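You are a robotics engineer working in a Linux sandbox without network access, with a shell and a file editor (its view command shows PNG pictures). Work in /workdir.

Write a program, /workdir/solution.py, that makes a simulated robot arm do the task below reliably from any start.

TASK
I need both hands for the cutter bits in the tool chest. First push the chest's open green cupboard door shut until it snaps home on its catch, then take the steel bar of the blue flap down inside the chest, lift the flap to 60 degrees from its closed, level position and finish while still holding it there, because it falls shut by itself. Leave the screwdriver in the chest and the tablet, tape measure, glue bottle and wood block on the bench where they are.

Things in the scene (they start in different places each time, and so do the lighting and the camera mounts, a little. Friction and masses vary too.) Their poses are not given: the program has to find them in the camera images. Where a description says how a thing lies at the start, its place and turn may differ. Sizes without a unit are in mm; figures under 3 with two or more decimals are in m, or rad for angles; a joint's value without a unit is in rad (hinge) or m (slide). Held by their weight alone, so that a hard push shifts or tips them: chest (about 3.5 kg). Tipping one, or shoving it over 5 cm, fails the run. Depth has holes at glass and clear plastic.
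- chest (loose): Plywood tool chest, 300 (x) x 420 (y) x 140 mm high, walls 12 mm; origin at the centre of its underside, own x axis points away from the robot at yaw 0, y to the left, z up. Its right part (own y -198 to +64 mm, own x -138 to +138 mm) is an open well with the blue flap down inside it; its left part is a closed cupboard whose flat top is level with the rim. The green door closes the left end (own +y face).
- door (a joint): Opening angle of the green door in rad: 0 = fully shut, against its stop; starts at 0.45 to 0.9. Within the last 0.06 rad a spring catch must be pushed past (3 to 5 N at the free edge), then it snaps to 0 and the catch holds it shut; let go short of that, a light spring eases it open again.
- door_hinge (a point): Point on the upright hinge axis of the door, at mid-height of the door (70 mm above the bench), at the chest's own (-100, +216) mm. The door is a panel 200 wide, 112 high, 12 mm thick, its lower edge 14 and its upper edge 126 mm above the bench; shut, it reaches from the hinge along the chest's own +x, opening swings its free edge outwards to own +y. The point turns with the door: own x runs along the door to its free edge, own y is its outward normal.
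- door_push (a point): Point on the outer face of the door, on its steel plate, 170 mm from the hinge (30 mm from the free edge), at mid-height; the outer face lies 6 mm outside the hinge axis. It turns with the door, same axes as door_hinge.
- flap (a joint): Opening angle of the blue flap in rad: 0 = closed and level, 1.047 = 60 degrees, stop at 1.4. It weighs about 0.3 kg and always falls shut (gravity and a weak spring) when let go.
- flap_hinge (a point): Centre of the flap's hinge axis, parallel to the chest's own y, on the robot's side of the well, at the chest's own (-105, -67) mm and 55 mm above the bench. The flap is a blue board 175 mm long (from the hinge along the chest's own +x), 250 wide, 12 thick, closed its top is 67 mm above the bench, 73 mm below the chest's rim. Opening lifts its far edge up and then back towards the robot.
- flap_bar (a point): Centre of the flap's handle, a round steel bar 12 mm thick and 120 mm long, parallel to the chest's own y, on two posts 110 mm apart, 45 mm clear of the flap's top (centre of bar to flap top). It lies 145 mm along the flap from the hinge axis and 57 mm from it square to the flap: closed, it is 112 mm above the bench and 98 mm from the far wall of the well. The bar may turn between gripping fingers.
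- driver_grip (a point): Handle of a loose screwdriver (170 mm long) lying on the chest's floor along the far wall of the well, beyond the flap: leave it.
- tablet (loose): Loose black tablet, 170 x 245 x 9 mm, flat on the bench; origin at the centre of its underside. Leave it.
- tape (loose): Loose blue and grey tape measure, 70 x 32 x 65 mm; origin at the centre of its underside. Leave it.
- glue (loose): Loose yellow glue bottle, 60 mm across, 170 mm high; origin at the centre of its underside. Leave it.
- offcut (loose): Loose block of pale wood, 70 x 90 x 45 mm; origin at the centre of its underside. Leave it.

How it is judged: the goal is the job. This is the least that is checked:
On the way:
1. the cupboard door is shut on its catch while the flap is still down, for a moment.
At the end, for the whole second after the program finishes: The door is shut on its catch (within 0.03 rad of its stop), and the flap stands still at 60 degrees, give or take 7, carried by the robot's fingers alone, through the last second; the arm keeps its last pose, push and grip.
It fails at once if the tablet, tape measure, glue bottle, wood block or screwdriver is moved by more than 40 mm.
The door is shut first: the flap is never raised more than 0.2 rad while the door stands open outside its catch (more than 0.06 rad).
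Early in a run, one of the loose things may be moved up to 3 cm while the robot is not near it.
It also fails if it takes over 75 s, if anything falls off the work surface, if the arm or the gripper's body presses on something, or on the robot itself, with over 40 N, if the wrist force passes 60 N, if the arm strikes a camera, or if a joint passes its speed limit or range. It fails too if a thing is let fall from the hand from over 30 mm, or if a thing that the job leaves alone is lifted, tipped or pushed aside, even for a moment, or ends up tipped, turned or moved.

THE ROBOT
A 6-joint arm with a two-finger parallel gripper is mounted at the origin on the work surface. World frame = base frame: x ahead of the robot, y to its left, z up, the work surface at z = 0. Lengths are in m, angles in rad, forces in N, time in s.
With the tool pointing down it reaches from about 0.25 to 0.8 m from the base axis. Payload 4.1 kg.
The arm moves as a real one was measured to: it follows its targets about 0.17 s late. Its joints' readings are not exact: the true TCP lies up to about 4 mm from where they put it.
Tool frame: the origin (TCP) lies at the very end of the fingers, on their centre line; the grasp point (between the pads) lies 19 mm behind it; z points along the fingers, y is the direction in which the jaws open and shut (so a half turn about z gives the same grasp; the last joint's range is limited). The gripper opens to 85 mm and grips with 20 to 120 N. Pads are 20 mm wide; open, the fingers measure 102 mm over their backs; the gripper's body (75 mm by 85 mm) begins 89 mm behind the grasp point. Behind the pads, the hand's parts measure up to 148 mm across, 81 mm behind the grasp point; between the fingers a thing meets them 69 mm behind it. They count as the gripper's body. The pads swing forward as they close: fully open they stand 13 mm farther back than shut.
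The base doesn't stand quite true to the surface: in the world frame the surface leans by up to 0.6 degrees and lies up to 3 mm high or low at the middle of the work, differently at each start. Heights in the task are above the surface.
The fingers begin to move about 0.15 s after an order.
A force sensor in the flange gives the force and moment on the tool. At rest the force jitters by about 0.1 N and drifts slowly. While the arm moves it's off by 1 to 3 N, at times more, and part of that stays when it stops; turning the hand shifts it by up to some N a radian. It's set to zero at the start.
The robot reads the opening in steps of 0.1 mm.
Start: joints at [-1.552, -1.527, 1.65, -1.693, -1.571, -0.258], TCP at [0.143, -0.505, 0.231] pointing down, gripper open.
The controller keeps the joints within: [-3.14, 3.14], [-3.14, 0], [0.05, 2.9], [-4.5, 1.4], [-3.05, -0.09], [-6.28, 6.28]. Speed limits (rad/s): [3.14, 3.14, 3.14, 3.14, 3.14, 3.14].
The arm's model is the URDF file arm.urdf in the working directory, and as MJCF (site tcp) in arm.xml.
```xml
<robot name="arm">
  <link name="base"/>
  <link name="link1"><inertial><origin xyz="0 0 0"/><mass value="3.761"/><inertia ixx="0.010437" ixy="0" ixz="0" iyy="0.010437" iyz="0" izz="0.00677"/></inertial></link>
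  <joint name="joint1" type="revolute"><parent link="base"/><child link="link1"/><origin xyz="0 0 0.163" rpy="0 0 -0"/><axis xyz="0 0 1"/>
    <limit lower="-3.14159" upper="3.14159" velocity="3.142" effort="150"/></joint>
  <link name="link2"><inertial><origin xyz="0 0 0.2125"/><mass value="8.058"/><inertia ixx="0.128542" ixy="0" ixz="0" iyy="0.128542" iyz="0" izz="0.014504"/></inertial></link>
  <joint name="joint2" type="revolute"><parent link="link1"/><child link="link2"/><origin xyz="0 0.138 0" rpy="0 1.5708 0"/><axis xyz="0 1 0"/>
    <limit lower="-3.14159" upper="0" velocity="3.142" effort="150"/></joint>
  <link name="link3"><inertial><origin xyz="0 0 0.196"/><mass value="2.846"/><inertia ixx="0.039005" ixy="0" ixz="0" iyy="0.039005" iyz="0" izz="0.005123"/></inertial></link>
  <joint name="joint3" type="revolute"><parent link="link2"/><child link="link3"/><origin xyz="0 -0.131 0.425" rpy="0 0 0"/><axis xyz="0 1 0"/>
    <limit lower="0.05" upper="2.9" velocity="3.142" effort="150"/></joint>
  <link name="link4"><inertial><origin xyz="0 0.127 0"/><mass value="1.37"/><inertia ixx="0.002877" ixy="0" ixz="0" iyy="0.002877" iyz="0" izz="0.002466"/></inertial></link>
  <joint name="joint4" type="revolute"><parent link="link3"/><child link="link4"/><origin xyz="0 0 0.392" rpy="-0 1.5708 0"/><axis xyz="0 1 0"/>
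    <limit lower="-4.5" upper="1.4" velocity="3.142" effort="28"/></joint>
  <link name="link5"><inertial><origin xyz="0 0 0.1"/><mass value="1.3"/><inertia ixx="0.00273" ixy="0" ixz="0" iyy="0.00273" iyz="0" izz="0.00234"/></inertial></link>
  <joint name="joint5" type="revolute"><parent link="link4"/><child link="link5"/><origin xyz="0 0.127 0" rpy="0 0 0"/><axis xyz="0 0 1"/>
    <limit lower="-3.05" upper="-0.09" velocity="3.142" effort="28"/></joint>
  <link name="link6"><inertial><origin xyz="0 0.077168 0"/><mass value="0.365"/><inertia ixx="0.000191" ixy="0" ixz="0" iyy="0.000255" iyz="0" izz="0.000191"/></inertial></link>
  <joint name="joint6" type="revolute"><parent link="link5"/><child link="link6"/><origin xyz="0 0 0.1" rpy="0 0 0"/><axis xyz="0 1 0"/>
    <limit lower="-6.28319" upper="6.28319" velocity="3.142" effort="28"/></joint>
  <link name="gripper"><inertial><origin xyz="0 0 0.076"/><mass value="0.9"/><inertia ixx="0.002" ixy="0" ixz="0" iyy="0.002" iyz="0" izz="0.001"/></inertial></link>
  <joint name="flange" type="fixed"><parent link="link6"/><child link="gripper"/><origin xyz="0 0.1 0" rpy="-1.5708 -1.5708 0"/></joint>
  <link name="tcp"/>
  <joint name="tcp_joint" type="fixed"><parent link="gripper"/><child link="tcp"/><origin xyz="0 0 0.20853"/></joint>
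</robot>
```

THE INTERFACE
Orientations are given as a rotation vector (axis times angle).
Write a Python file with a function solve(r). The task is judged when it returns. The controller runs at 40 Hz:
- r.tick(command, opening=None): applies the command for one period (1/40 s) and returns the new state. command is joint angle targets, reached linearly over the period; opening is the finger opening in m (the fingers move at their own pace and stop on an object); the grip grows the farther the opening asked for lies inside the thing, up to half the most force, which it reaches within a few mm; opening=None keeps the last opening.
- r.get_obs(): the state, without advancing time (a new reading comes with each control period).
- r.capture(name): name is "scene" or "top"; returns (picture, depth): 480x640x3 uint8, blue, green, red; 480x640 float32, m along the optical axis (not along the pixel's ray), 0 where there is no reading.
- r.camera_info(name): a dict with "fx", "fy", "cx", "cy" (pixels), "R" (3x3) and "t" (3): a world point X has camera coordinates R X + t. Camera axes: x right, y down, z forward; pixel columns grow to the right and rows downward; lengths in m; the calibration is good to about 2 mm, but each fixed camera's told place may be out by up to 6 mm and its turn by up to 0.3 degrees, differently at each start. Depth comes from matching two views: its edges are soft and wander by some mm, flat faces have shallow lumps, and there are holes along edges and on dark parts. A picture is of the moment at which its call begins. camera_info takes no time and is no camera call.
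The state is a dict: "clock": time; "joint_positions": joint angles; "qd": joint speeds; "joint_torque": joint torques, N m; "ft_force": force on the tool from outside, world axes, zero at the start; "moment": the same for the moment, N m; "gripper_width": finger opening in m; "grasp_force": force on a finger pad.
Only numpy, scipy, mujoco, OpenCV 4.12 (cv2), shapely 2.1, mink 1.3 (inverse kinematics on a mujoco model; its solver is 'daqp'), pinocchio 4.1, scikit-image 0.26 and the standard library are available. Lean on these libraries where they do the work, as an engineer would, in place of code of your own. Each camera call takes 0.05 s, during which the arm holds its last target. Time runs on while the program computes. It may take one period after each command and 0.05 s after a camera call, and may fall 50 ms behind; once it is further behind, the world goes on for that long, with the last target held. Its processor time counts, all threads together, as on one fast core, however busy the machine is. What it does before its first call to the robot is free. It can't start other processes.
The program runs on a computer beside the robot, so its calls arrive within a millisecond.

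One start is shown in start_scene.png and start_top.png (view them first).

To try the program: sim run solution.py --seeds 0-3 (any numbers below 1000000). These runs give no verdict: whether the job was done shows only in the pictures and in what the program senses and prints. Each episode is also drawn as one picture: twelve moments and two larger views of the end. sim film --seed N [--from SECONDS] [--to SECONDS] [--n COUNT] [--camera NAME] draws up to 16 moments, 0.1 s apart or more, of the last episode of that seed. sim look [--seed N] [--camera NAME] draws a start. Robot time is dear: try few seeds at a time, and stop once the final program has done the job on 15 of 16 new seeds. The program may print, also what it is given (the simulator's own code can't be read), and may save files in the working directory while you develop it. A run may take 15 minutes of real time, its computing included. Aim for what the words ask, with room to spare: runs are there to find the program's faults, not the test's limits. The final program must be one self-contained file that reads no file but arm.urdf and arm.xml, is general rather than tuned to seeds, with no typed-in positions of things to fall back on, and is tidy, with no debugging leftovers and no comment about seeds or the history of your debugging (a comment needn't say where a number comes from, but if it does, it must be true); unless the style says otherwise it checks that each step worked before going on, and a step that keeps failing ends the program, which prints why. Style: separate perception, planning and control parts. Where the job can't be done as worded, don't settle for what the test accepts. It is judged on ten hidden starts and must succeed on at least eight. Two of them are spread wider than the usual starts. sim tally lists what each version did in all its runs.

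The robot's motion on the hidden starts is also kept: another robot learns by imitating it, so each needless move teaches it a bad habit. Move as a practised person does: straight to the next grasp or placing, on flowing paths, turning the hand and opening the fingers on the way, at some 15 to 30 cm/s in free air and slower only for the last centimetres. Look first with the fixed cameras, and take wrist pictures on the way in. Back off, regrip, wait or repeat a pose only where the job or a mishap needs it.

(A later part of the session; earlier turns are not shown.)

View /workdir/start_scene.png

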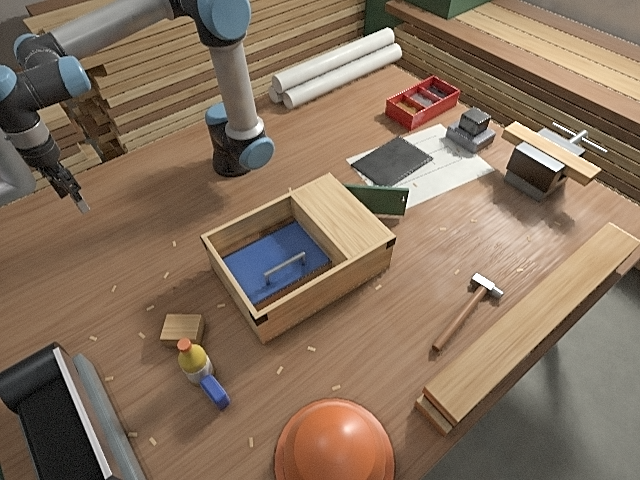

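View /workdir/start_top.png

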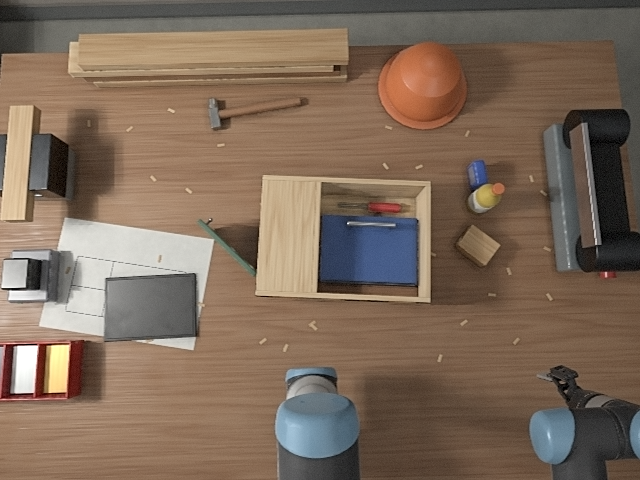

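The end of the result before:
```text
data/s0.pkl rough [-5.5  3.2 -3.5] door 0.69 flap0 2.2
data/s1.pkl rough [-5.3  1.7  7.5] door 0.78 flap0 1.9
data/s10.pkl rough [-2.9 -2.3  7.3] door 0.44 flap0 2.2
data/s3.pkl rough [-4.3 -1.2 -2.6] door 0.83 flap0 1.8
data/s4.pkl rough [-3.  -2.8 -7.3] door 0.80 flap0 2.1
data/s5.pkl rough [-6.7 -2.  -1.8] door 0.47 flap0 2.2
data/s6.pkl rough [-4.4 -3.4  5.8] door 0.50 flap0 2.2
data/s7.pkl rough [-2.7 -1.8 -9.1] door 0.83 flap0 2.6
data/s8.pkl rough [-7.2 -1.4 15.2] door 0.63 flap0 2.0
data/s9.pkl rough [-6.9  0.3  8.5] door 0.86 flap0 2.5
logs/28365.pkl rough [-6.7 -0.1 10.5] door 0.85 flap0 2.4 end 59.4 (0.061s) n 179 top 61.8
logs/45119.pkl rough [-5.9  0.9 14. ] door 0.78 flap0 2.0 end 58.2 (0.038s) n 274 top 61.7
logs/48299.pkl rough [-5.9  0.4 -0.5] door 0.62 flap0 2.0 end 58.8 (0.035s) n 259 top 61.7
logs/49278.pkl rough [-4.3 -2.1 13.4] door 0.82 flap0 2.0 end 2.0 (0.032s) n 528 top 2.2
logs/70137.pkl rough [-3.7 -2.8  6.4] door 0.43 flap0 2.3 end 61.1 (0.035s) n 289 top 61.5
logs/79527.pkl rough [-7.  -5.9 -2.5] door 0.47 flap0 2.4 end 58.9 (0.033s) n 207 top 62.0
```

```bash
cd /workdir; sed -n '245,700p' solution.py; awk 'length>100' solution.py; python3 -m pyflakes solution.py 2>&1 | head; for c in $(grep -oE '\b[A-Z][A-Z_]{3,}\b' solution.py | sort | uniq -u); do echo once $c; done
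```

```text
    def follow_chest(self):
        """Take one picture from the side, and follow the chest if it has been shifted."""
        seen = fit_chest(self.scene.look(), self.in_scene)
        change = seen.change_from(self.in_scene)
        if np.any(np.abs(change) > [0.002, 0.002, 0.01]):
            self.in_scene, self.in_top = seen, self.in_top.moved(*change)

    def door_angle(self):
        return door_angle(self.top.look(), self.in_top)

    def flap_angle(self):
        return flap_angle(self.scene.look(), self.in_scene)


# ---------------------------------------------------------------------------------------------
# Planning
#
# A hand state is (x, y, z, heading, lean, pitch, opening): the TCP's place, the compass direction
# of the jaws' axis, the wrist's tilt to the left of that axis and back along it, and the opening.
# ---------------------------------------------------------------------------------------------

PERIOD = 1 / 40
HEADING, LEAN, PITCH, OPENING = 3, 4, 5, 6

FREE_SPEED, NEAR_SPEED, SWING_SPEED, LIFT_SPEED, CREEP_SPEED = 0.29, 0.18, 0.12, 0.10, 0.025
ACCELERATION = 0.7
TURN_LEVER = 0.15  # m of path that one rad of hand turn counts for

SHOULDER_HEIGHT, WRIST_OFFSET, WRIST_LINK, WRIST_TO_TCP = 0.163, 0.134, 0.100, 0.3085
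MAX_STRETCH = 0.76  # shoulder to the end of the forearm, with the elbow still well bent
MIN_WRIST_RADIUS = 0.30
PAD_HALF_WIDTH = 0.010
GRASP_DEPTH = 0.019  # from the grasp point to the TCP
PUSH_LEAN = np.radians(25)  # keeps all but the fingertips clear of the door and the rim
PASSING_OPENING, READY_OPENING = 0.048, 0.030  # as the fingertips pass the bar; round it
TRAVEL_HEIGHT = 0.23  # clears the glue bottle, the tallest thing on the way
BASE_BERTH = 0.45  # long moves bow out towards this distance from the robot's base
STAND_OFF = 0.06  # from the door on the way down; enough even if the chest has been shifted


def rounded(corners, radii):
    """A dense path through hand states, each inner corner cut by a parabola of the given reach."""
    corners = np.asarray(corners)
    lengths = np.linalg.norm(np.diff(corners[:, :3], axis=0), axis=1)
    reach = np.r_[0.0, radii, 0.0]
    scale = 1 / np.maximum(lengths, reach[:-1] + reach[1:])
    t = np.linspace(0, 1, 60)[:, None]
    path = [corners[:1]]
    for i in range(1, len(corners) - 1):
        enter = corners[i] + (corners[i - 1] - corners[i]) * reach[i] * scale[i - 1]
        leave = corners[i] + (corners[i + 1] - corners[i]) * reach[i] * scale[i]
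        path.append((1 - t) ** 2 * enter + 2 * t * (1 - t) * corners[i] + t ** 2 * leave)
    return np.vstack(path + [corners[-1:]])


def timed(path, speed_limit, start_speed=0.0):
    """One hand state per period along the path, ending at rest.

    speed_limit is a speed, or a function that gives one for each of an array of states.
    """
    moves = np.diff(path, axis=0)
    along = np.r_[0, np.cumsum(np.maximum(np.linalg.norm(moves[:, :3], axis=1),
                                          TURN_LEVER * np.linalg.norm(moves[:, 3:6], axis=1)))]
    if along[-1] < 1e-5:
        return np.array(path[-1:])
    grid, step = np.linspace(0, along[-1], max(int(along[-1] / 0.0005), 8), retstep=True)
    states = np.column_stack([np.interp(grid, along, column) for column in np.transpose(path)])
    bend = np.gradient(np.gradient(states[:, :3], step, axis=0), step, axis=0)
    bend = np.linalg.norm(gaussian_filter1d(bend, 15, axis=0), axis=1)
    limit = speed_limit(states) if callable(speed_limit) else speed_limit
    squared = np.minimum(limit ** 2, ACCELERATION / np.maximum(bend, 1e-6))
    squared[0], squared[-1] = start_speed ** 2, 0.0
    gain = 2 * ACCELERATION * grid
    squared = np.minimum.accumulate(squared - gain) + gain
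    squared = np.minimum.accumulate((squared + gain)[::-1])[::-1] - gain
    speed = np.sqrt(np.maximum(squared, 1e-10))
    clock = np.r_[0, np.cumsum(2 * step / (speed[:-1] + speed[1:]))]
    ticks = np.arange(PERIOD, clock[-1] + PERIOD, PERIOD)
    return np.column_stack([np.interp(ticks, clock, column) for column in states.T])


def hand_axes(state):
    """The turn that takes the upright hand at heading 0 to this state."""
    return Rotation.from_euler("ZXY", [state[HEADING], -state[LEAN], -state[PITCH]]).as_matrix()


def strain(state):
    """How far the wrist lies outside the arm's comfortable range."""
    wrist = state[:3] + WRIST_TO_TCP * hand_axes(state)[:, 2]
    radius = np.hypot(wrist[0], wrist[1])
    ahead = np.sqrt(max(radius ** 2 - WRIST_OFFSET ** 2, 0.0)) - WRIST_LINK
    stretch = np.hypot(ahead, wrist[2] - SHOULDER_HEIGHT)
    return max(stretch - MAX_STRETCH, MIN_WRIST_RADIUS - radius, 0.0)


def pitched(states, pitch):
    states = np.array(states)
    states[..., PITCH] = pitch
    return states


def shifted(state, offset):
    return state + np.r_[offset, np.zeros(4)]


def carried_along(states, old, new):
    """States planned for the chest at `old`, eased over to fit the chest at `new`."""
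    target = states.copy()
    target[:, :3] = new.to_world(old.to_own(states[:, :3]))
    target[:, HEADING] += new.change_from(old)[2]
    phase = np.clip(np.arange(1, len(states) + 1) * PERIOD / 0.6, 0, 1)[:, None]
    return states + (target - states) * (1 - np.cos(np.pi * phase)) / 2


def at_door(chest, angle, gap=0.0, height=DOOR_HINGE[2]):
    """The shut hand with its fingertips `gap` outside the push point of a door open by `angle`."""
    out = DOOR_FACE + PAD_HALF_WIDTH * np.cos(PUSH_LEAN) + gap
    own = DOOR_HINGE + turn_z(angle) @ [DOOR_PUSH_RADIUS, out, height - DOOR_HINGE[2]]
    return np.r_[chest.to_world(own), chest.yaw + angle, PUSH_LEAN, 0.0, 0.0]


def off_door(chest):
    """The hand up and away from the shut door, beginning to right itself."""
    state = at_door(chest, 0.0, 0.04, RIM_HEIGHT + 0.07)
    state[LEAN] *= 0.7
    return state


def door_gap(chest, tcp):
    """How far the fingertips are from where they would touch the shut door."""
    return (tcp - at_door(chest, 0.0)[:3]) @ chest.axes[:, 1]


def spoke(angle):
    """The direction from the flap's hinge to its bar, in the chest's frame."""
    return np.array([np.cos(angle + BAR_PHASE), 0.0, np.sin(angle + BAR_PHASE)])


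def at_bar(chest, angle, above=0.0, opening=PASSING_OPENING):
    """The upright hand with its pads `above` the bar of a flap open by `angle`."""
    bar = chest.to_world(FLAP_HINGE + BAR_RADIUS * spoke(angle))
    return np.r_[bar + [0.0, 0.0, above - GRASP_DEPTH], chest.yaw, 0.0, 0.0, opening]


def held_angle(chest, tcp):
    """The flap's angle if its bar is between the pads of the upright hand."""
    x, _, z = chest.to_own(tcp + [0.0, 0.0, GRASP_DEPTH]) - FLAP_HINGE
    return np.arctan2(z, x) - BAR_PHASE


def plan_door_push(start, chest, angle):
    """Over the chest, down outside the door and round its hinge until somewhat past shut."""
    descent = [at_door(chest, angle, STAND_OFF + 0.01, TRAVEL_HEIGHT),
               at_door(chest, angle, STAND_OFF), at_door(chest, angle, 0.005)]
    swing = [at_door(chest, a) for a in np.linspace(angle, 0.0, 60)] + [at_door(chest, 0.0, -0.009)]
    # Tilting along the door costs no clearance, and brings a far or near door within easy reach.
    extremes = descent + [swing[-1], off_door(chest)]
    pitch = min(np.radians([0, 10, -10, 20, -20, 30, -30]),
                key=lambda p: max(map(strain, pitched(extremes, p))))
    descent, swing = pitched(descent, pitch), pitched(swing, pitch)
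    corners, radii = [start], []
    middle = (start + descent[0]) / 2
    if np.hypot(*middle[:2]) < BASE_BERTH:
        middle[:2] *= BASE_BERTH / np.hypot(*middle[:2])
        corners.append(middle)
        radii.append(0.4)
    path = np.vstack([rounded([*corners, *descent], radii + [0.12, 0.05]), swing])

    def speed_limit(states):
        height = states[:, 2] - chest.origin[2]
        speed = np.interp(height, [0.10, 0.21, TRAVEL_HEIGHT - 0.005],
                          [SWING_SPEED, NEAR_SPEED + 0.03, FREE_SPEED])
        at_catch = (height < DOOR_HINGE[2] + 0.01) & (door_gap(chest, states[:, :3]) < 0.023)
        return np.where(at_catch, CREEP_SPEED, speed)

    return timed(path, speed_limit)


def plan_bar_reach(start, chest):
    """Off the door if the hand is there, over the cupboard and down round the bar."""
    corners, radii = [start], []
    if start[2] < RIM_HEIGHT:
        corners.append(pitched(off_door(chest), start[PITCH]))
        radii.append(0.11)
    goal = at_bar(chest, 0.0, opening=READY_OPENING)
    corners += [at_bar(chest, 0.0, above=0.12), at_bar(chest, 0.0, above=0.015)]
    path = np.vstack([rounded(corners, radii + [0.09]), goal])

    def speed_limit(states):
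        to_go = np.linalg.norm(states[:, :3] - goal[:3], axis=1)
        return np.interp(to_go, [0.025, 0.06, 0.18], [0.07, 0.15, 0.23])

    return timed(path, speed_limit)


def plan_flap_swing(start, chest, from_angle, to_angle):
    """The bar's arc between two flap angles, laid through the hand's present state."""
    # The turning bar rolls down the pad that carries it, so the hand must rise that much more.
    arc = np.array([at_bar(chest, a, above=a * BAR_THICKNESS / 2)
                    for a in np.linspace(from_angle, to_angle, 80)])
    return timed(arc - arc[0] + start, LIFT_SPEED)


def plan_retreat(start, chest):
    """Up and to a place over the well, from where both cameras see the chest and the door."""
    lookout = at_bar(chest, 0.0, above=0.16)
    up = shifted(start, [0.0, 0.0, max(lookout[2] - start[2], 0.01)])
    up[:2] += turn_z(start[HEADING])[:2, 1] * 0.1 * np.sin(start[LEAN])
    return timed(rounded([start, up, lookout], [0.04]), NEAR_SPEED)


# ---------------------------------------------------------------------------------------------
# Control
# ---------------------------------------------------------------------------------------------

MAX_JOINT_SPEED = 2.5
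COLLISION_FORCE = 22.0
SETTLE_TICKS = 16  # for the arm and the fingers to catch up with their orders

CATCH_MET, CATCH_FREE, DOOR_STOP_FORCE = 1.0, 0.5, 8.5
CATCH_TRAVEL = 0.0072  # from feeling the catch to between its snap and the door's stop

TOUCH_FORCE = 1.0
CLOSING_SPEED = 0.022
GRIP_OPENING, GRIP_FORCE = 0.009, 10.0
YIELD_RATE = 0.0005  # m/s per N; low enough to be stable with the arm's lag


class Arm:
    """Turns hand states into joint targets, and reads the hand's place and load."""

    def __init__(self, robot):
        model = mujoco.MjModel.from_xml_path("arm.xml")
        self.target, self.measured = mink.Configuration(model), mink.Configuration(model)
        self.task = mink.FrameTask("tcp", "site", position_cost=1.0, orientation_cost=0.3)
        self.limits = [mink.ConfigurationLimit(model)]
        self.robot, self.obs = robot, robot.get_obs()
        self.target.update(np.array(self.obs["joint_positions"]))
        tool = self.target.get_transform_frame_to_world("tcp", "site")
        jaws = tool.rotation().as_matrix()[:, 1]
        side = 1.0 if jaws[0] >= 0 else -1.0  # which way round the hand is, at heading 0
        self.upright = np.array([[0.0, side, 0.0], [side, 0.0, 0.0], [0.0, 0.0, -1.0]])
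        heading = np.arctan2(side * jaws[1], side * jaws[0])
        self.state = np.r_[tool.translation(), heading, 0.0, 0.0, self.width]

    @property
    def width(self):
        return self.obs["gripper_width"]

    @property
    def gripping(self):
        return self.obs["grasp_force"] > GRIP_FORCE and 0.005 < self.width < BAR_THICKNESS + 0.003

    @property
    def tcp(self):
        self.measured.update(np.array(self.obs["joint_positions"]))
        return self.measured.get_transform_frame_to_world("tcp", "site").translation()

    # Sideways loads are taken from the moment about the wrist, which is much steadier than
    # the force reading.

    def tip_load(self):
        """The level force on the fingertips of the leaning hand, square to its heading."""
        moment = self.obs["moment"] @ turn_z(self.state[HEADING])[:, 0]
        return moment / (WRIST_TO_TCP * hand_axes(self.state)[2, 2])

    def pad_load(self):
        """The force on the pads of the upright hand."""
        sideways = np.cross(self.obs["moment"], [0.0, 0.0, -1.0]) / (WRIST_TO_TCP - GRASP_DEPTH)
        return np.r_[sideways[:2], self.obs["ft_force"][2]]

    def step(self, state, guarded=True):
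        rotation = mink.SO3.from_matrix(hand_axes(state) @ self.upright)
        self.task.set_target(mink.SE3.from_rotation_and_translation(rotation, state[:3]))
        before = self.target.q
        for _ in range(2):
            velocity = mink.solve_ik(self.target, [self.task], PERIOD, "daqp", damping=1e-6,
                                     limits=self.limits)
            self.target.integrate_inplace(velocity, PERIOD)
        if (np.abs(self.target.q - before).max() > MAX_JOINT_SPEED * PERIOD
                or np.linalg.norm(self.task.compute_error(self.target)[:3]) > 0.003):
            self.target.update(before)
            raise StepFailed("the arm cannot follow the planned path")
        self.state = np.array(state)
        self.obs = self.robot.tick(self.target.q, opening=float(state[OPENING]))
        if guarded and np.linalg.norm(self.obs["ft_force"]) > COLLISION_FORCE:
            raise StepFailed("the hand ran into something")

    def follow(self, states, guarded=True):
        for state in states:
            self.step(state, guarded)

    def halt(self):
        """Take back the lead that the targets have over the arm."""
        goal = np.r_[self.tcp, self.state[3:]]
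        self.follow(np.linspace(self.state, goal, 4)[1:], guarded=False)


def then_still(states):
    return np.vstack([states, np.repeat(states[-1:], SETTLE_TICKS, axis=0)])


def push_past_catch(arm, chest, states):
    """Follow the door round until its catch is felt, then press on just until it snaps home."""
    free_loads = [arm.tip_load()]
    for state in then_still(states):
        load_before = arm.tip_load()
        arm.step(state)
        zero = np.median(free_loads[-15:])
        if door_gap(chest, arm.tcp) > 0.03 or arm.tcp[2] > DOOR_TOP - 0.03:
            free_loads.append(arm.tip_load())
        elif min(load_before, arm.tip_load()) - zero > CATCH_MET:  # more than a tap
            break
    else:
        raise StepFailed("the door's catch was not felt")
    lead = door_gap(chest, arm.tcp) - door_gap(chest, arm.state[:3])
    goal = shifted(arm.state, chest.axes[:, 1] * (lead - CATCH_TRAVEL))
    for state in then_still(timed([arm.state, goal], CREEP_SPEED, CREEP_SPEED)):
        arm.step(state)
        if arm.tip_load() - zero < CATCH_FREE:
            return
        if arm.tip_load() - zero > DOOR_STOP_FORCE:
            break
    raise StepFailed("the door did not snap home")


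class BarGrip:
    """Takes the flap's bar and swings it, giving way to it so that the chest is not dragged."""

    def __init__(self, arm, chest):
        self.arm, self.chest = arm, chest
        self.zero = arm.pad_load()

    def load(self):
        return self.arm.pad_load() - self.zero

    def close(self):
        """Close the fingers; from when one of them touches, move the hand to centre the bar."""
        arm, jaws = self.arm, self.chest.axes[:, 0]
        start, touch_width, side = arm.state, None, 0.0
        openings = np.arange(start[OPENING], GRIP_OPENING, -CLOSING_SPEED * PERIOD)
        for opening in np.r_[openings, np.full(SETTLE_TICKS, GRIP_OPENING)]:
            if touch_width is None:
                push = self.load() @ jaws
                if abs(push) > TOUCH_FORCE:
                    touch_width, side = arm.width, np.sign(push)
                else:
                    self.zero = self.zero + 0.15 * self.load()
            slack = max((touch_width or 0.0) - max(opening, BAR_THICKNESS), 0.0)
            state = shifted(start, jaws * side * slack / 2)
            state[OPENING] = opening
            arm.step(state)
            if arm.gripping and opening == GRIP_OPENING:
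                return
        raise StepFailed("the fingers did not close on the bar")

    def swing(self, from_angle, to_angle, guarded=True):
        """Follow the bar's arc, yielding to all load that is not along it."""
        arm, offset = self.arm, np.zeros(3)
        for state in then_still(plan_flap_swing(arm.state, self.chest, from_angle, to_angle)):
            along = self.chest.axes @ spoke(held_angle(self.chest, arm.tcp) + np.pi / 2)
            load = self.load()
            offset += YIELD_RATE * PERIOD * (load - along * (load @ along))
            arm.step(shifted(state, offset), guarded)
            if guarded and not arm.gripping:
                raise StepFailed("the bar slipped from the fingers")


# ---------------------------------------------------------------------------------------------
# The job
# ---------------------------------------------------------------------------------------------

ATTEMPTS = 3
LOOK_HEIGHT = 0.16  # where the chest is checked again, on the way down to the door
DOOR_SHUT = 0.7 * DOOR_CATCH
FLAP_TOLERANCE = np.radians(4)
LAY_DOWN_ANGLE = 0.08  # short of the flap's stop, so that the hand never presses it down


class Job:
    def __init__(self, robot):
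        self.arm, self.eyes = Arm(robot), Perception(robot)
        self.grip = None

    def attempt(self):
        if self.eyes.in_top is None:
            door = self.eyes.survey()
        else:
            self.back_off()
            self.eyes.follow_chest()
            door = self.eyes.door_angle()
        if door > DOOR_SHUT:
            self.shut_door(door)
        self.take_bar()
        self.lift_flap()

    def shut_door(self, angle):
        arm, eyes = self.arm, self.eyes
        planned_for = eyes.chest
        plan = plan_door_push(arm.state, planned_for, angle)
        look = np.argmax(plan[:, 2] < LOOK_HEIGHT)
        # A picture holds the target for two periods: skipping a state either side keeps the pace.
        arm.follow(plan[:look])
        arm.step(plan[look + 1])
        eyes.follow_chest()
        push_past_catch(arm, eyes.chest, carried_along(plan[look + 3:], planned_for, eyes.chest))
        eyes.follow_chest()

    def take_bar(self):
        self.arm.follow(plan_bar_reach(self.arm.state, self.eyes.chest))
        door = self.eyes.door_angle()
        if door > DOOR_SHUT:
            raise StepFailed(f"the door still stands open by {door:.2f} rad")
        self.grip = BarGrip(self.arm, self.eyes.chest)
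        self.grip.close()

    def lift_flap(self):
        angle = 0.0
        for _ in range(ATTEMPTS):
            self.grip.swing(angle, FLAP_GOAL)
            angle = self.eyes.flap_angle()
            if abs(angle - FLAP_GOAL) < FLAP_TOLERANCE:
                print(f"Door shut; holding the flap at {np.degrees(angle):.1f} degrees.")
                return
        raise StepFailed(f"the flap stands at {np.degrees(angle):.0f} degrees")

    def back_off(self):
        """After a mishap: lay the flap down if it is held, let go and get clear."""
        arm, chest = self.arm, self.eyes.chest
        if self.grip is not None:
            angle = held_angle(chest, arm.state[:3])
            if arm.gripping and angle > LAY_DOWN_ANGLE:
                self.grip.swing(angle, LAY_DOWN_ANGLE, guarded=False)
            arm.follow(then_still([np.r_[arm.state[:OPENING], PASSING_OPENING]]), guarded=False)
            self.grip = None
        retreat = then_still(plan_retreat(arm.state, chest))
        arm.follow(retreat[:SETTLE_TICKS], guarded=False)
        arm.follow(retreat[SETTLE_TICKS:])


def solve(r):
    job = Job(r)
    for number in range(1, ATTEMPTS + 1):
        try:
            job.attempt()
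            return
        except StepFailed as why:
            print(f"Attempt {number} failed: {why}.")
            job.arm.halt()
    print("Giving up: the job is not done.")
once MORPH_OPEN
```

```bash
cd /workdir; sim run solution.py --seeds 100-103
```

```text
seed 100: ran (14.91 s, 0.06 s of it while the program computed)
  peaks (forces smoothed over 0.04 s; joint_speed as a share of its limit): {'wrist_N': 5.06, 'joint_speed': 0.3}
  printed:
    Door shut; holding the flap at 58.2 degrees.
seed 101: ran (14.72 s, 0.05 s of it while the program computed)
  peaks (forces smoothed over 0.04 s; joint_speed as a share of its limit): {'wrist_N': 5.72, 'joint_speed': 0.29}
  printed:
    Door shut; holding the flap at 58.9 degrees.
seed 102: ran (14.87 s, 0.07 s of it while the program computed)
  peaks (forces smoothed over 0.04 s; joint_speed as a share of its limit): {'wrist_N': 4.49, 'joint_speed': 0.3}
  printed:
    Door shut; holding the flap at 59.3 degrees.
seed 103: ran (14.9 s, 0.05 s of it while the program computed)
  peaks (forces smoothed over 0.04 s; joint_speed as a share of its limit): {'wrist_N': 5.32, 'joint_speed': 0.29}
  printed:
    Door shut; holding the flap at 59.7 degrees.
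seed 100 drawn, picture: /workdir/pics/film_27_100.png
seed 101 drawn, picture: /workdir/pics/film_27_101.png
seed 102 drawn, picture: /workdir/pics/film_27_102.png
seed 103 drawn, picture: /workdir/pics/film_27_103.png
4 run
```

View /workdir/pics/film_27_100.png

```bash
cd /workdir; sim run solution.py --seeds 104-109 | grep -v drawn
```

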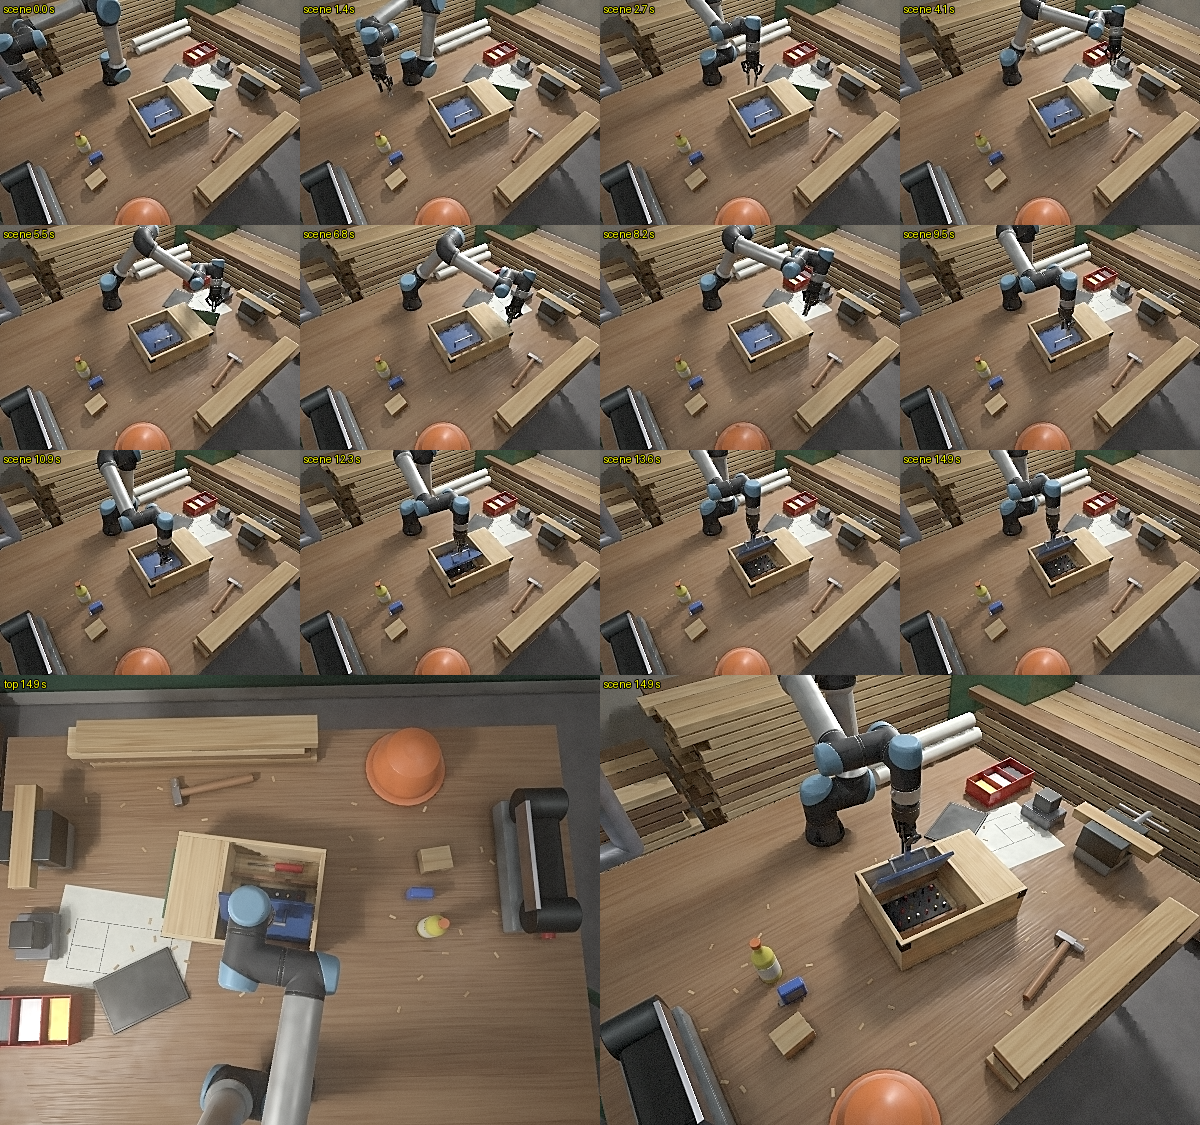

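```text
seed 104: ran (14.55 s)
  peaks (forces smoothed over 0.04 s; joint_speed as a share of its limit): {'wrist_N': 4.76, 'joint_speed': 0.28}
  printed:
    Door shut; holding the flap at 59.3 degrees.
seed 105: ran (14.74 s, 0.07 s of it while the program computed)
  peaks (forces smoothed over 0.04 s; joint_speed as a share of its limit): {'wrist_N': 6.63, 'joint_speed': 0.29}
  printed:
    Door shut; holding the flap at 60.0 degrees.
seed 106: ran (14.07 s, 0.05 s of it while the program computed)
  peaks (forces smoothed over 0.04 s; joint_speed as a share of its limit): {'wrist_N': 5.47, 'joint_speed': 0.28}
  printed:
    Door shut; holding the flap at 59.8 degrees.
seed 107: ran (14.04 s, 0.07 s of it while the program computed)
  peaks (forces smoothed over 0.04 s; joint_speed as a share of its limit): {'wrist_N': 9.4, 'joint_speed': 0.28}
  printed:
    Door shut; holding the flap at 58.9 degrees.
seed 108: ran (14.15 s)
  peaks (forces smoothed over 0.04 s; joint_speed as a share of its limit): {'wrist_N': 5.02, 'joint_speed': 0.28}
  printed:
    Door shut; holding the flap at 58.7 degrees.
seed 109: ran (14.45 s)
  peaks (forces smoothed over 0.04 s; joint_speed as a share of its limit): {'wrist_N': 4.99, 'joint_speed': 0.29}
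  printed:
    Door shut; holding the flap at 58.7 degrees.
6 run
```

```bash
cd /workdir; sim run solution.py --seeds 110-115 | grep -v drawn; sim tally; python3 - <<'E'
import cv2,glob,numpy as np
T=[]
for s in range(100,116):
    im=cv2.imread(glob.glob(f"pics/film_*_{s}.png")[0]);T.append(np.hstack([im[790:1030,90:470],im[790:1030,800:1060]]))
T+= [np.zeros_like(T[0])]*2
cv2.imwrite("m.png",np.vstack([np.hstack(T[i:i+3]) for i in range(0,18,3)]))
E
```

View /workdir/m.png

```text
seed 110: ran (14.41 s, 0.11 s of it while the program computed)
  peaks (forces smoothed over 0.04 s; joint_speed as a share of its limit): {'wrist_N': 5.01, 'joint_speed': 0.29}
  printed:
    Door shut; holding the flap at 59.3 degrees.
seed 111: ran (14.05 s)
  peaks (forces smoothed over 0.04 s; joint_speed as a share of its limit): {'wrist_N': 4.51, 'joint_speed': 0.28}
  printed:
    Door shut; holding the flap at 58.7 degrees.
seed 112: ran (14.4 s)
  peaks (forces smoothed over 0.04 s; joint_speed as a share of its limit): {'wrist_N': 4.85, 'joint_speed': 0.28}
  printed:
    Door shut; holding the flap at 58.5 degrees.
seed 113: ran (14.26 s, 0.13 s of it while the program computed)
  peaks (forces smoothed over 0.04 s; joint_speed as a share of its limit): {'wrist_N': 5.63, 'joint_speed': 0.28}
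  printed:
    Door shut; holding the flap at 58.5 degrees.
seed 114: ran (14.3 s)
  peaks (forces smoothed over 0.04 s; joint_speed as a share of its limit): {'wrist_N': 4.91, 'joint_speed': 0.28}
  printed:
    Door shut; holding the flap at 59.0 degrees.
seed 115: ran (14.25 s)
  peaks (forces smoothed over 0.04 s; joint_speed as a share of its limit): {'wrist_N': 6.14, 'joint_speed': 0.29}
  printed:
    Door shut; holding the flap at 58.9 degrees.
6 run
version 1, grab.py: 1 runs, on seeds 0; peak wrist force 0 N, highest fall 0 mm, largest shift of a thing to be left alone 0 mm
version 2, grab.py: 11 runs, on seeds 1-11; peak wrist force 0 N, highest fall 0 mm, largest shift of a thing to be left alone 0 mm
version 3, dev.py: 2 runs, on seeds 0-1; peak wrist force 23 N, highest fall 0 mm, largest shift of a thing to be left alone 4 mm
version 4, dev.py: 3 runs, on seeds 0-2; peak wrist force 13 N, highest fall 0 mm, largest shift of a thing to be left alone 0 mm
version 5, devA.py: 1 runs, on seeds 3; peak wrist force 8 N, highest fall 0 mm, largest shift of a thing to be left alone 0 mm
version 6, devB.py: 1 runs, on seeds 4; peak wrist force 60 N, highest fall 0 mm, largest shift of a thing to be left alone 2 mm
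version 7, dev.py: 1 runs, on seeds 5; peak wrist force 6 N, highest fall 0 mm, largest shift of a thing to be left alone 0 mm
version 8, devB.py: 1 runs, on seeds 11; peak wrist force 7 N, highest fall 0 mm, largest shift of a thing to be left alone 0 mm
version 9, dev.py: 2 runs, on seeds 9-10; peak wrist force 6 N, highest fall 0 mm, largest shift of a thing to be left alone 0 mm
version 10, solution.py as it stands: 16 runs, on seeds 100-115; peak wrist force 9 N, highest fall 0 mm, largest shift of a thing to be left alone 0 mm
```

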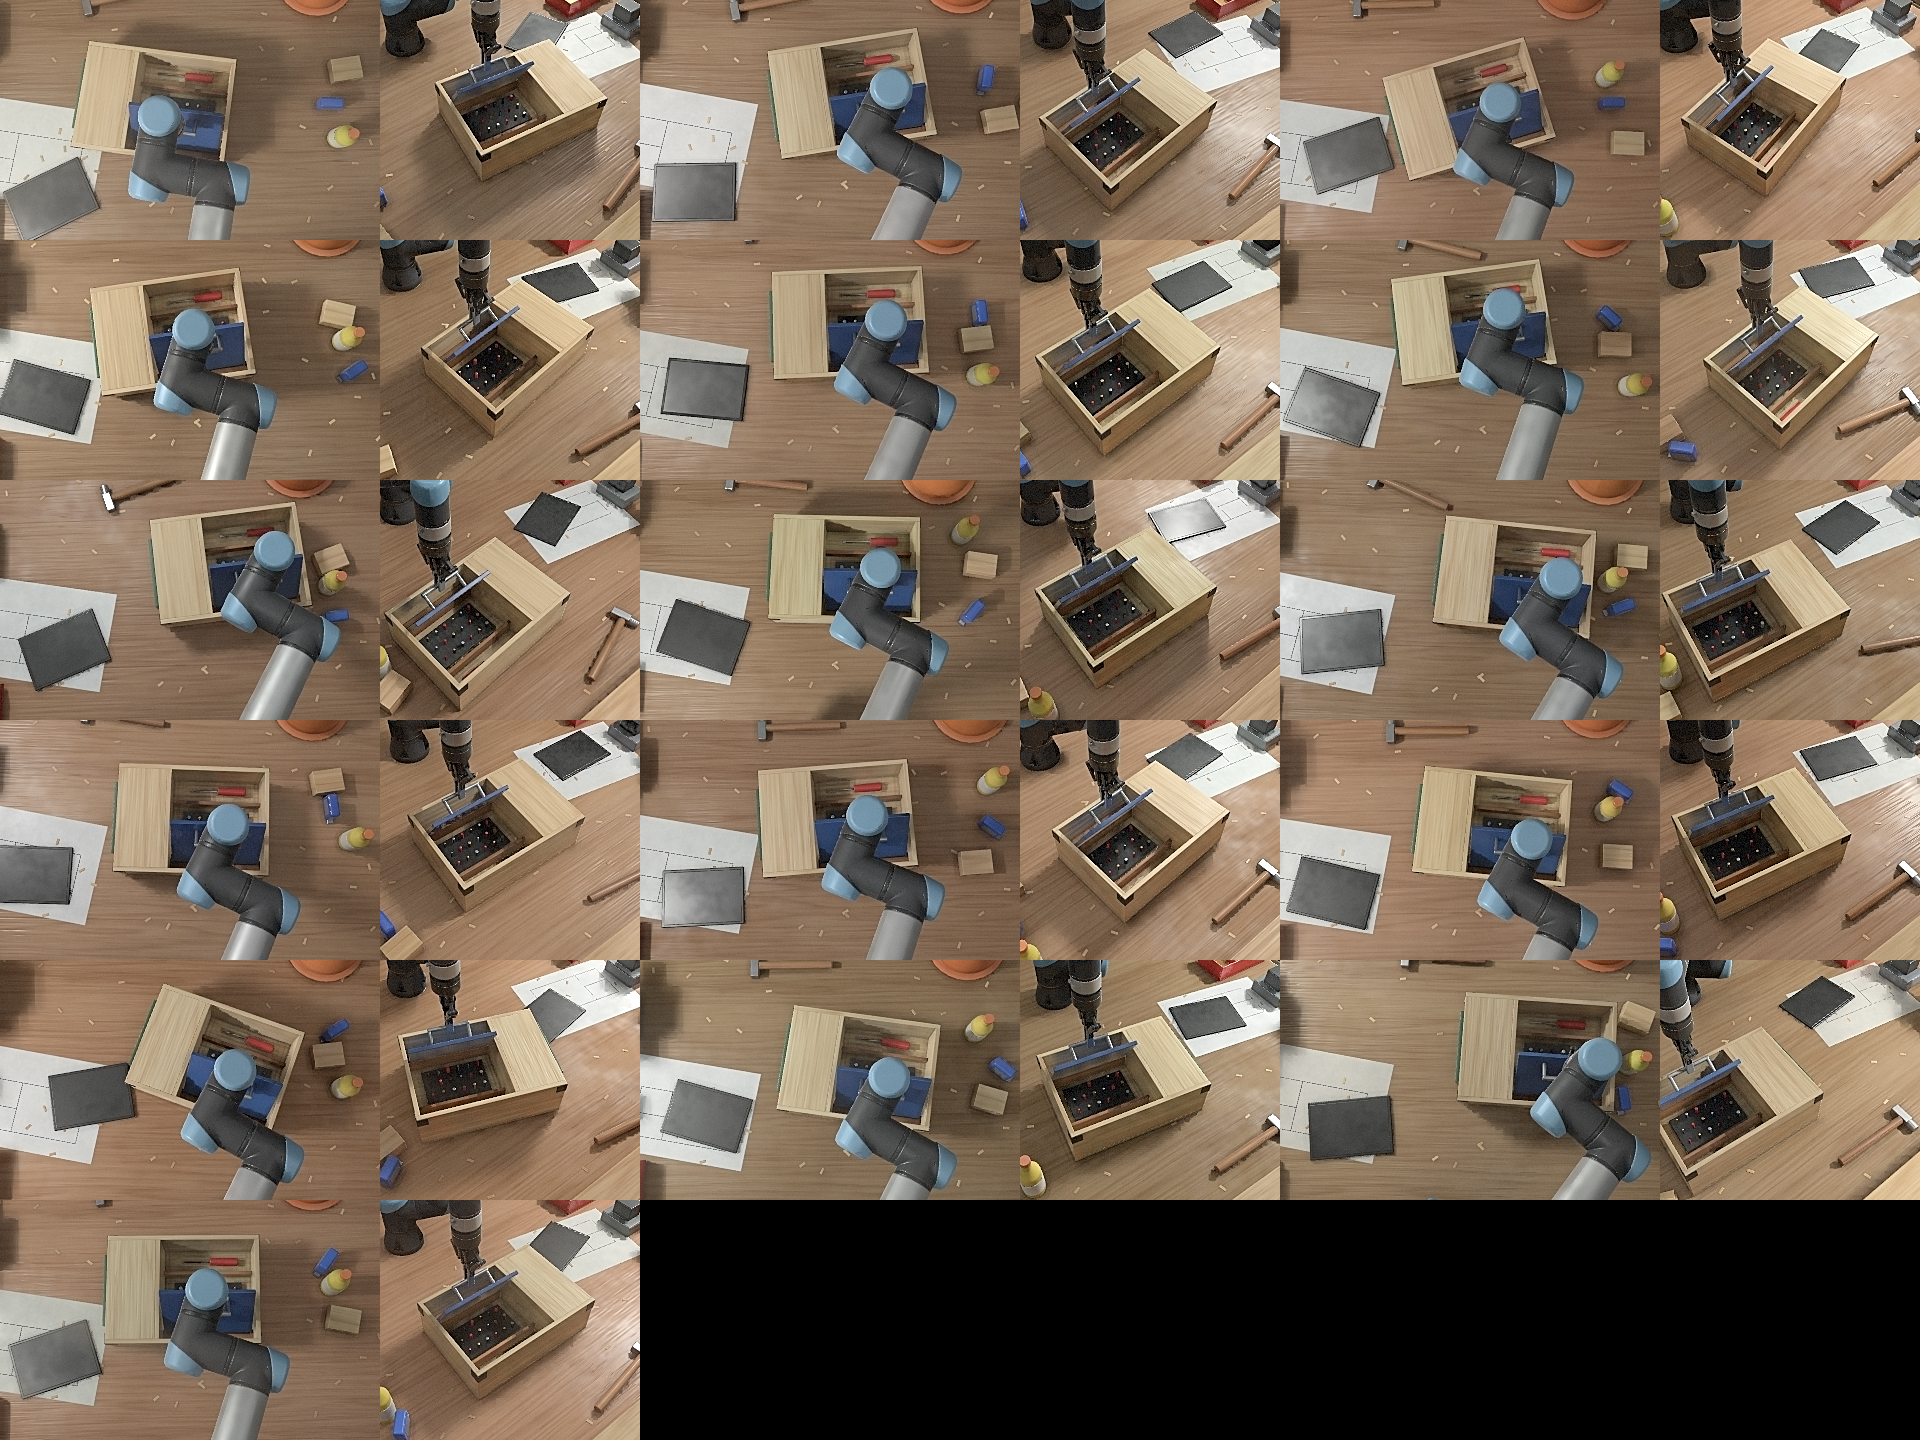

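```bash
cd /workdir; rm -rf data logs __pycache__ m.png h.png; find . -maxdepth 1 -name '*.py' ! -name solution.py -delete; ls; sim tally | tail -1
```

```text
arm.urdf
arm.xml
pics
solution.py
start_scene.png
start_top.png
version 10, solution.py as it stands: 16 runs, on seeds 100-115; peak wrist force 9 N, highest fall 0 mm, largest shift of a thing to be left alone 0 mm
```

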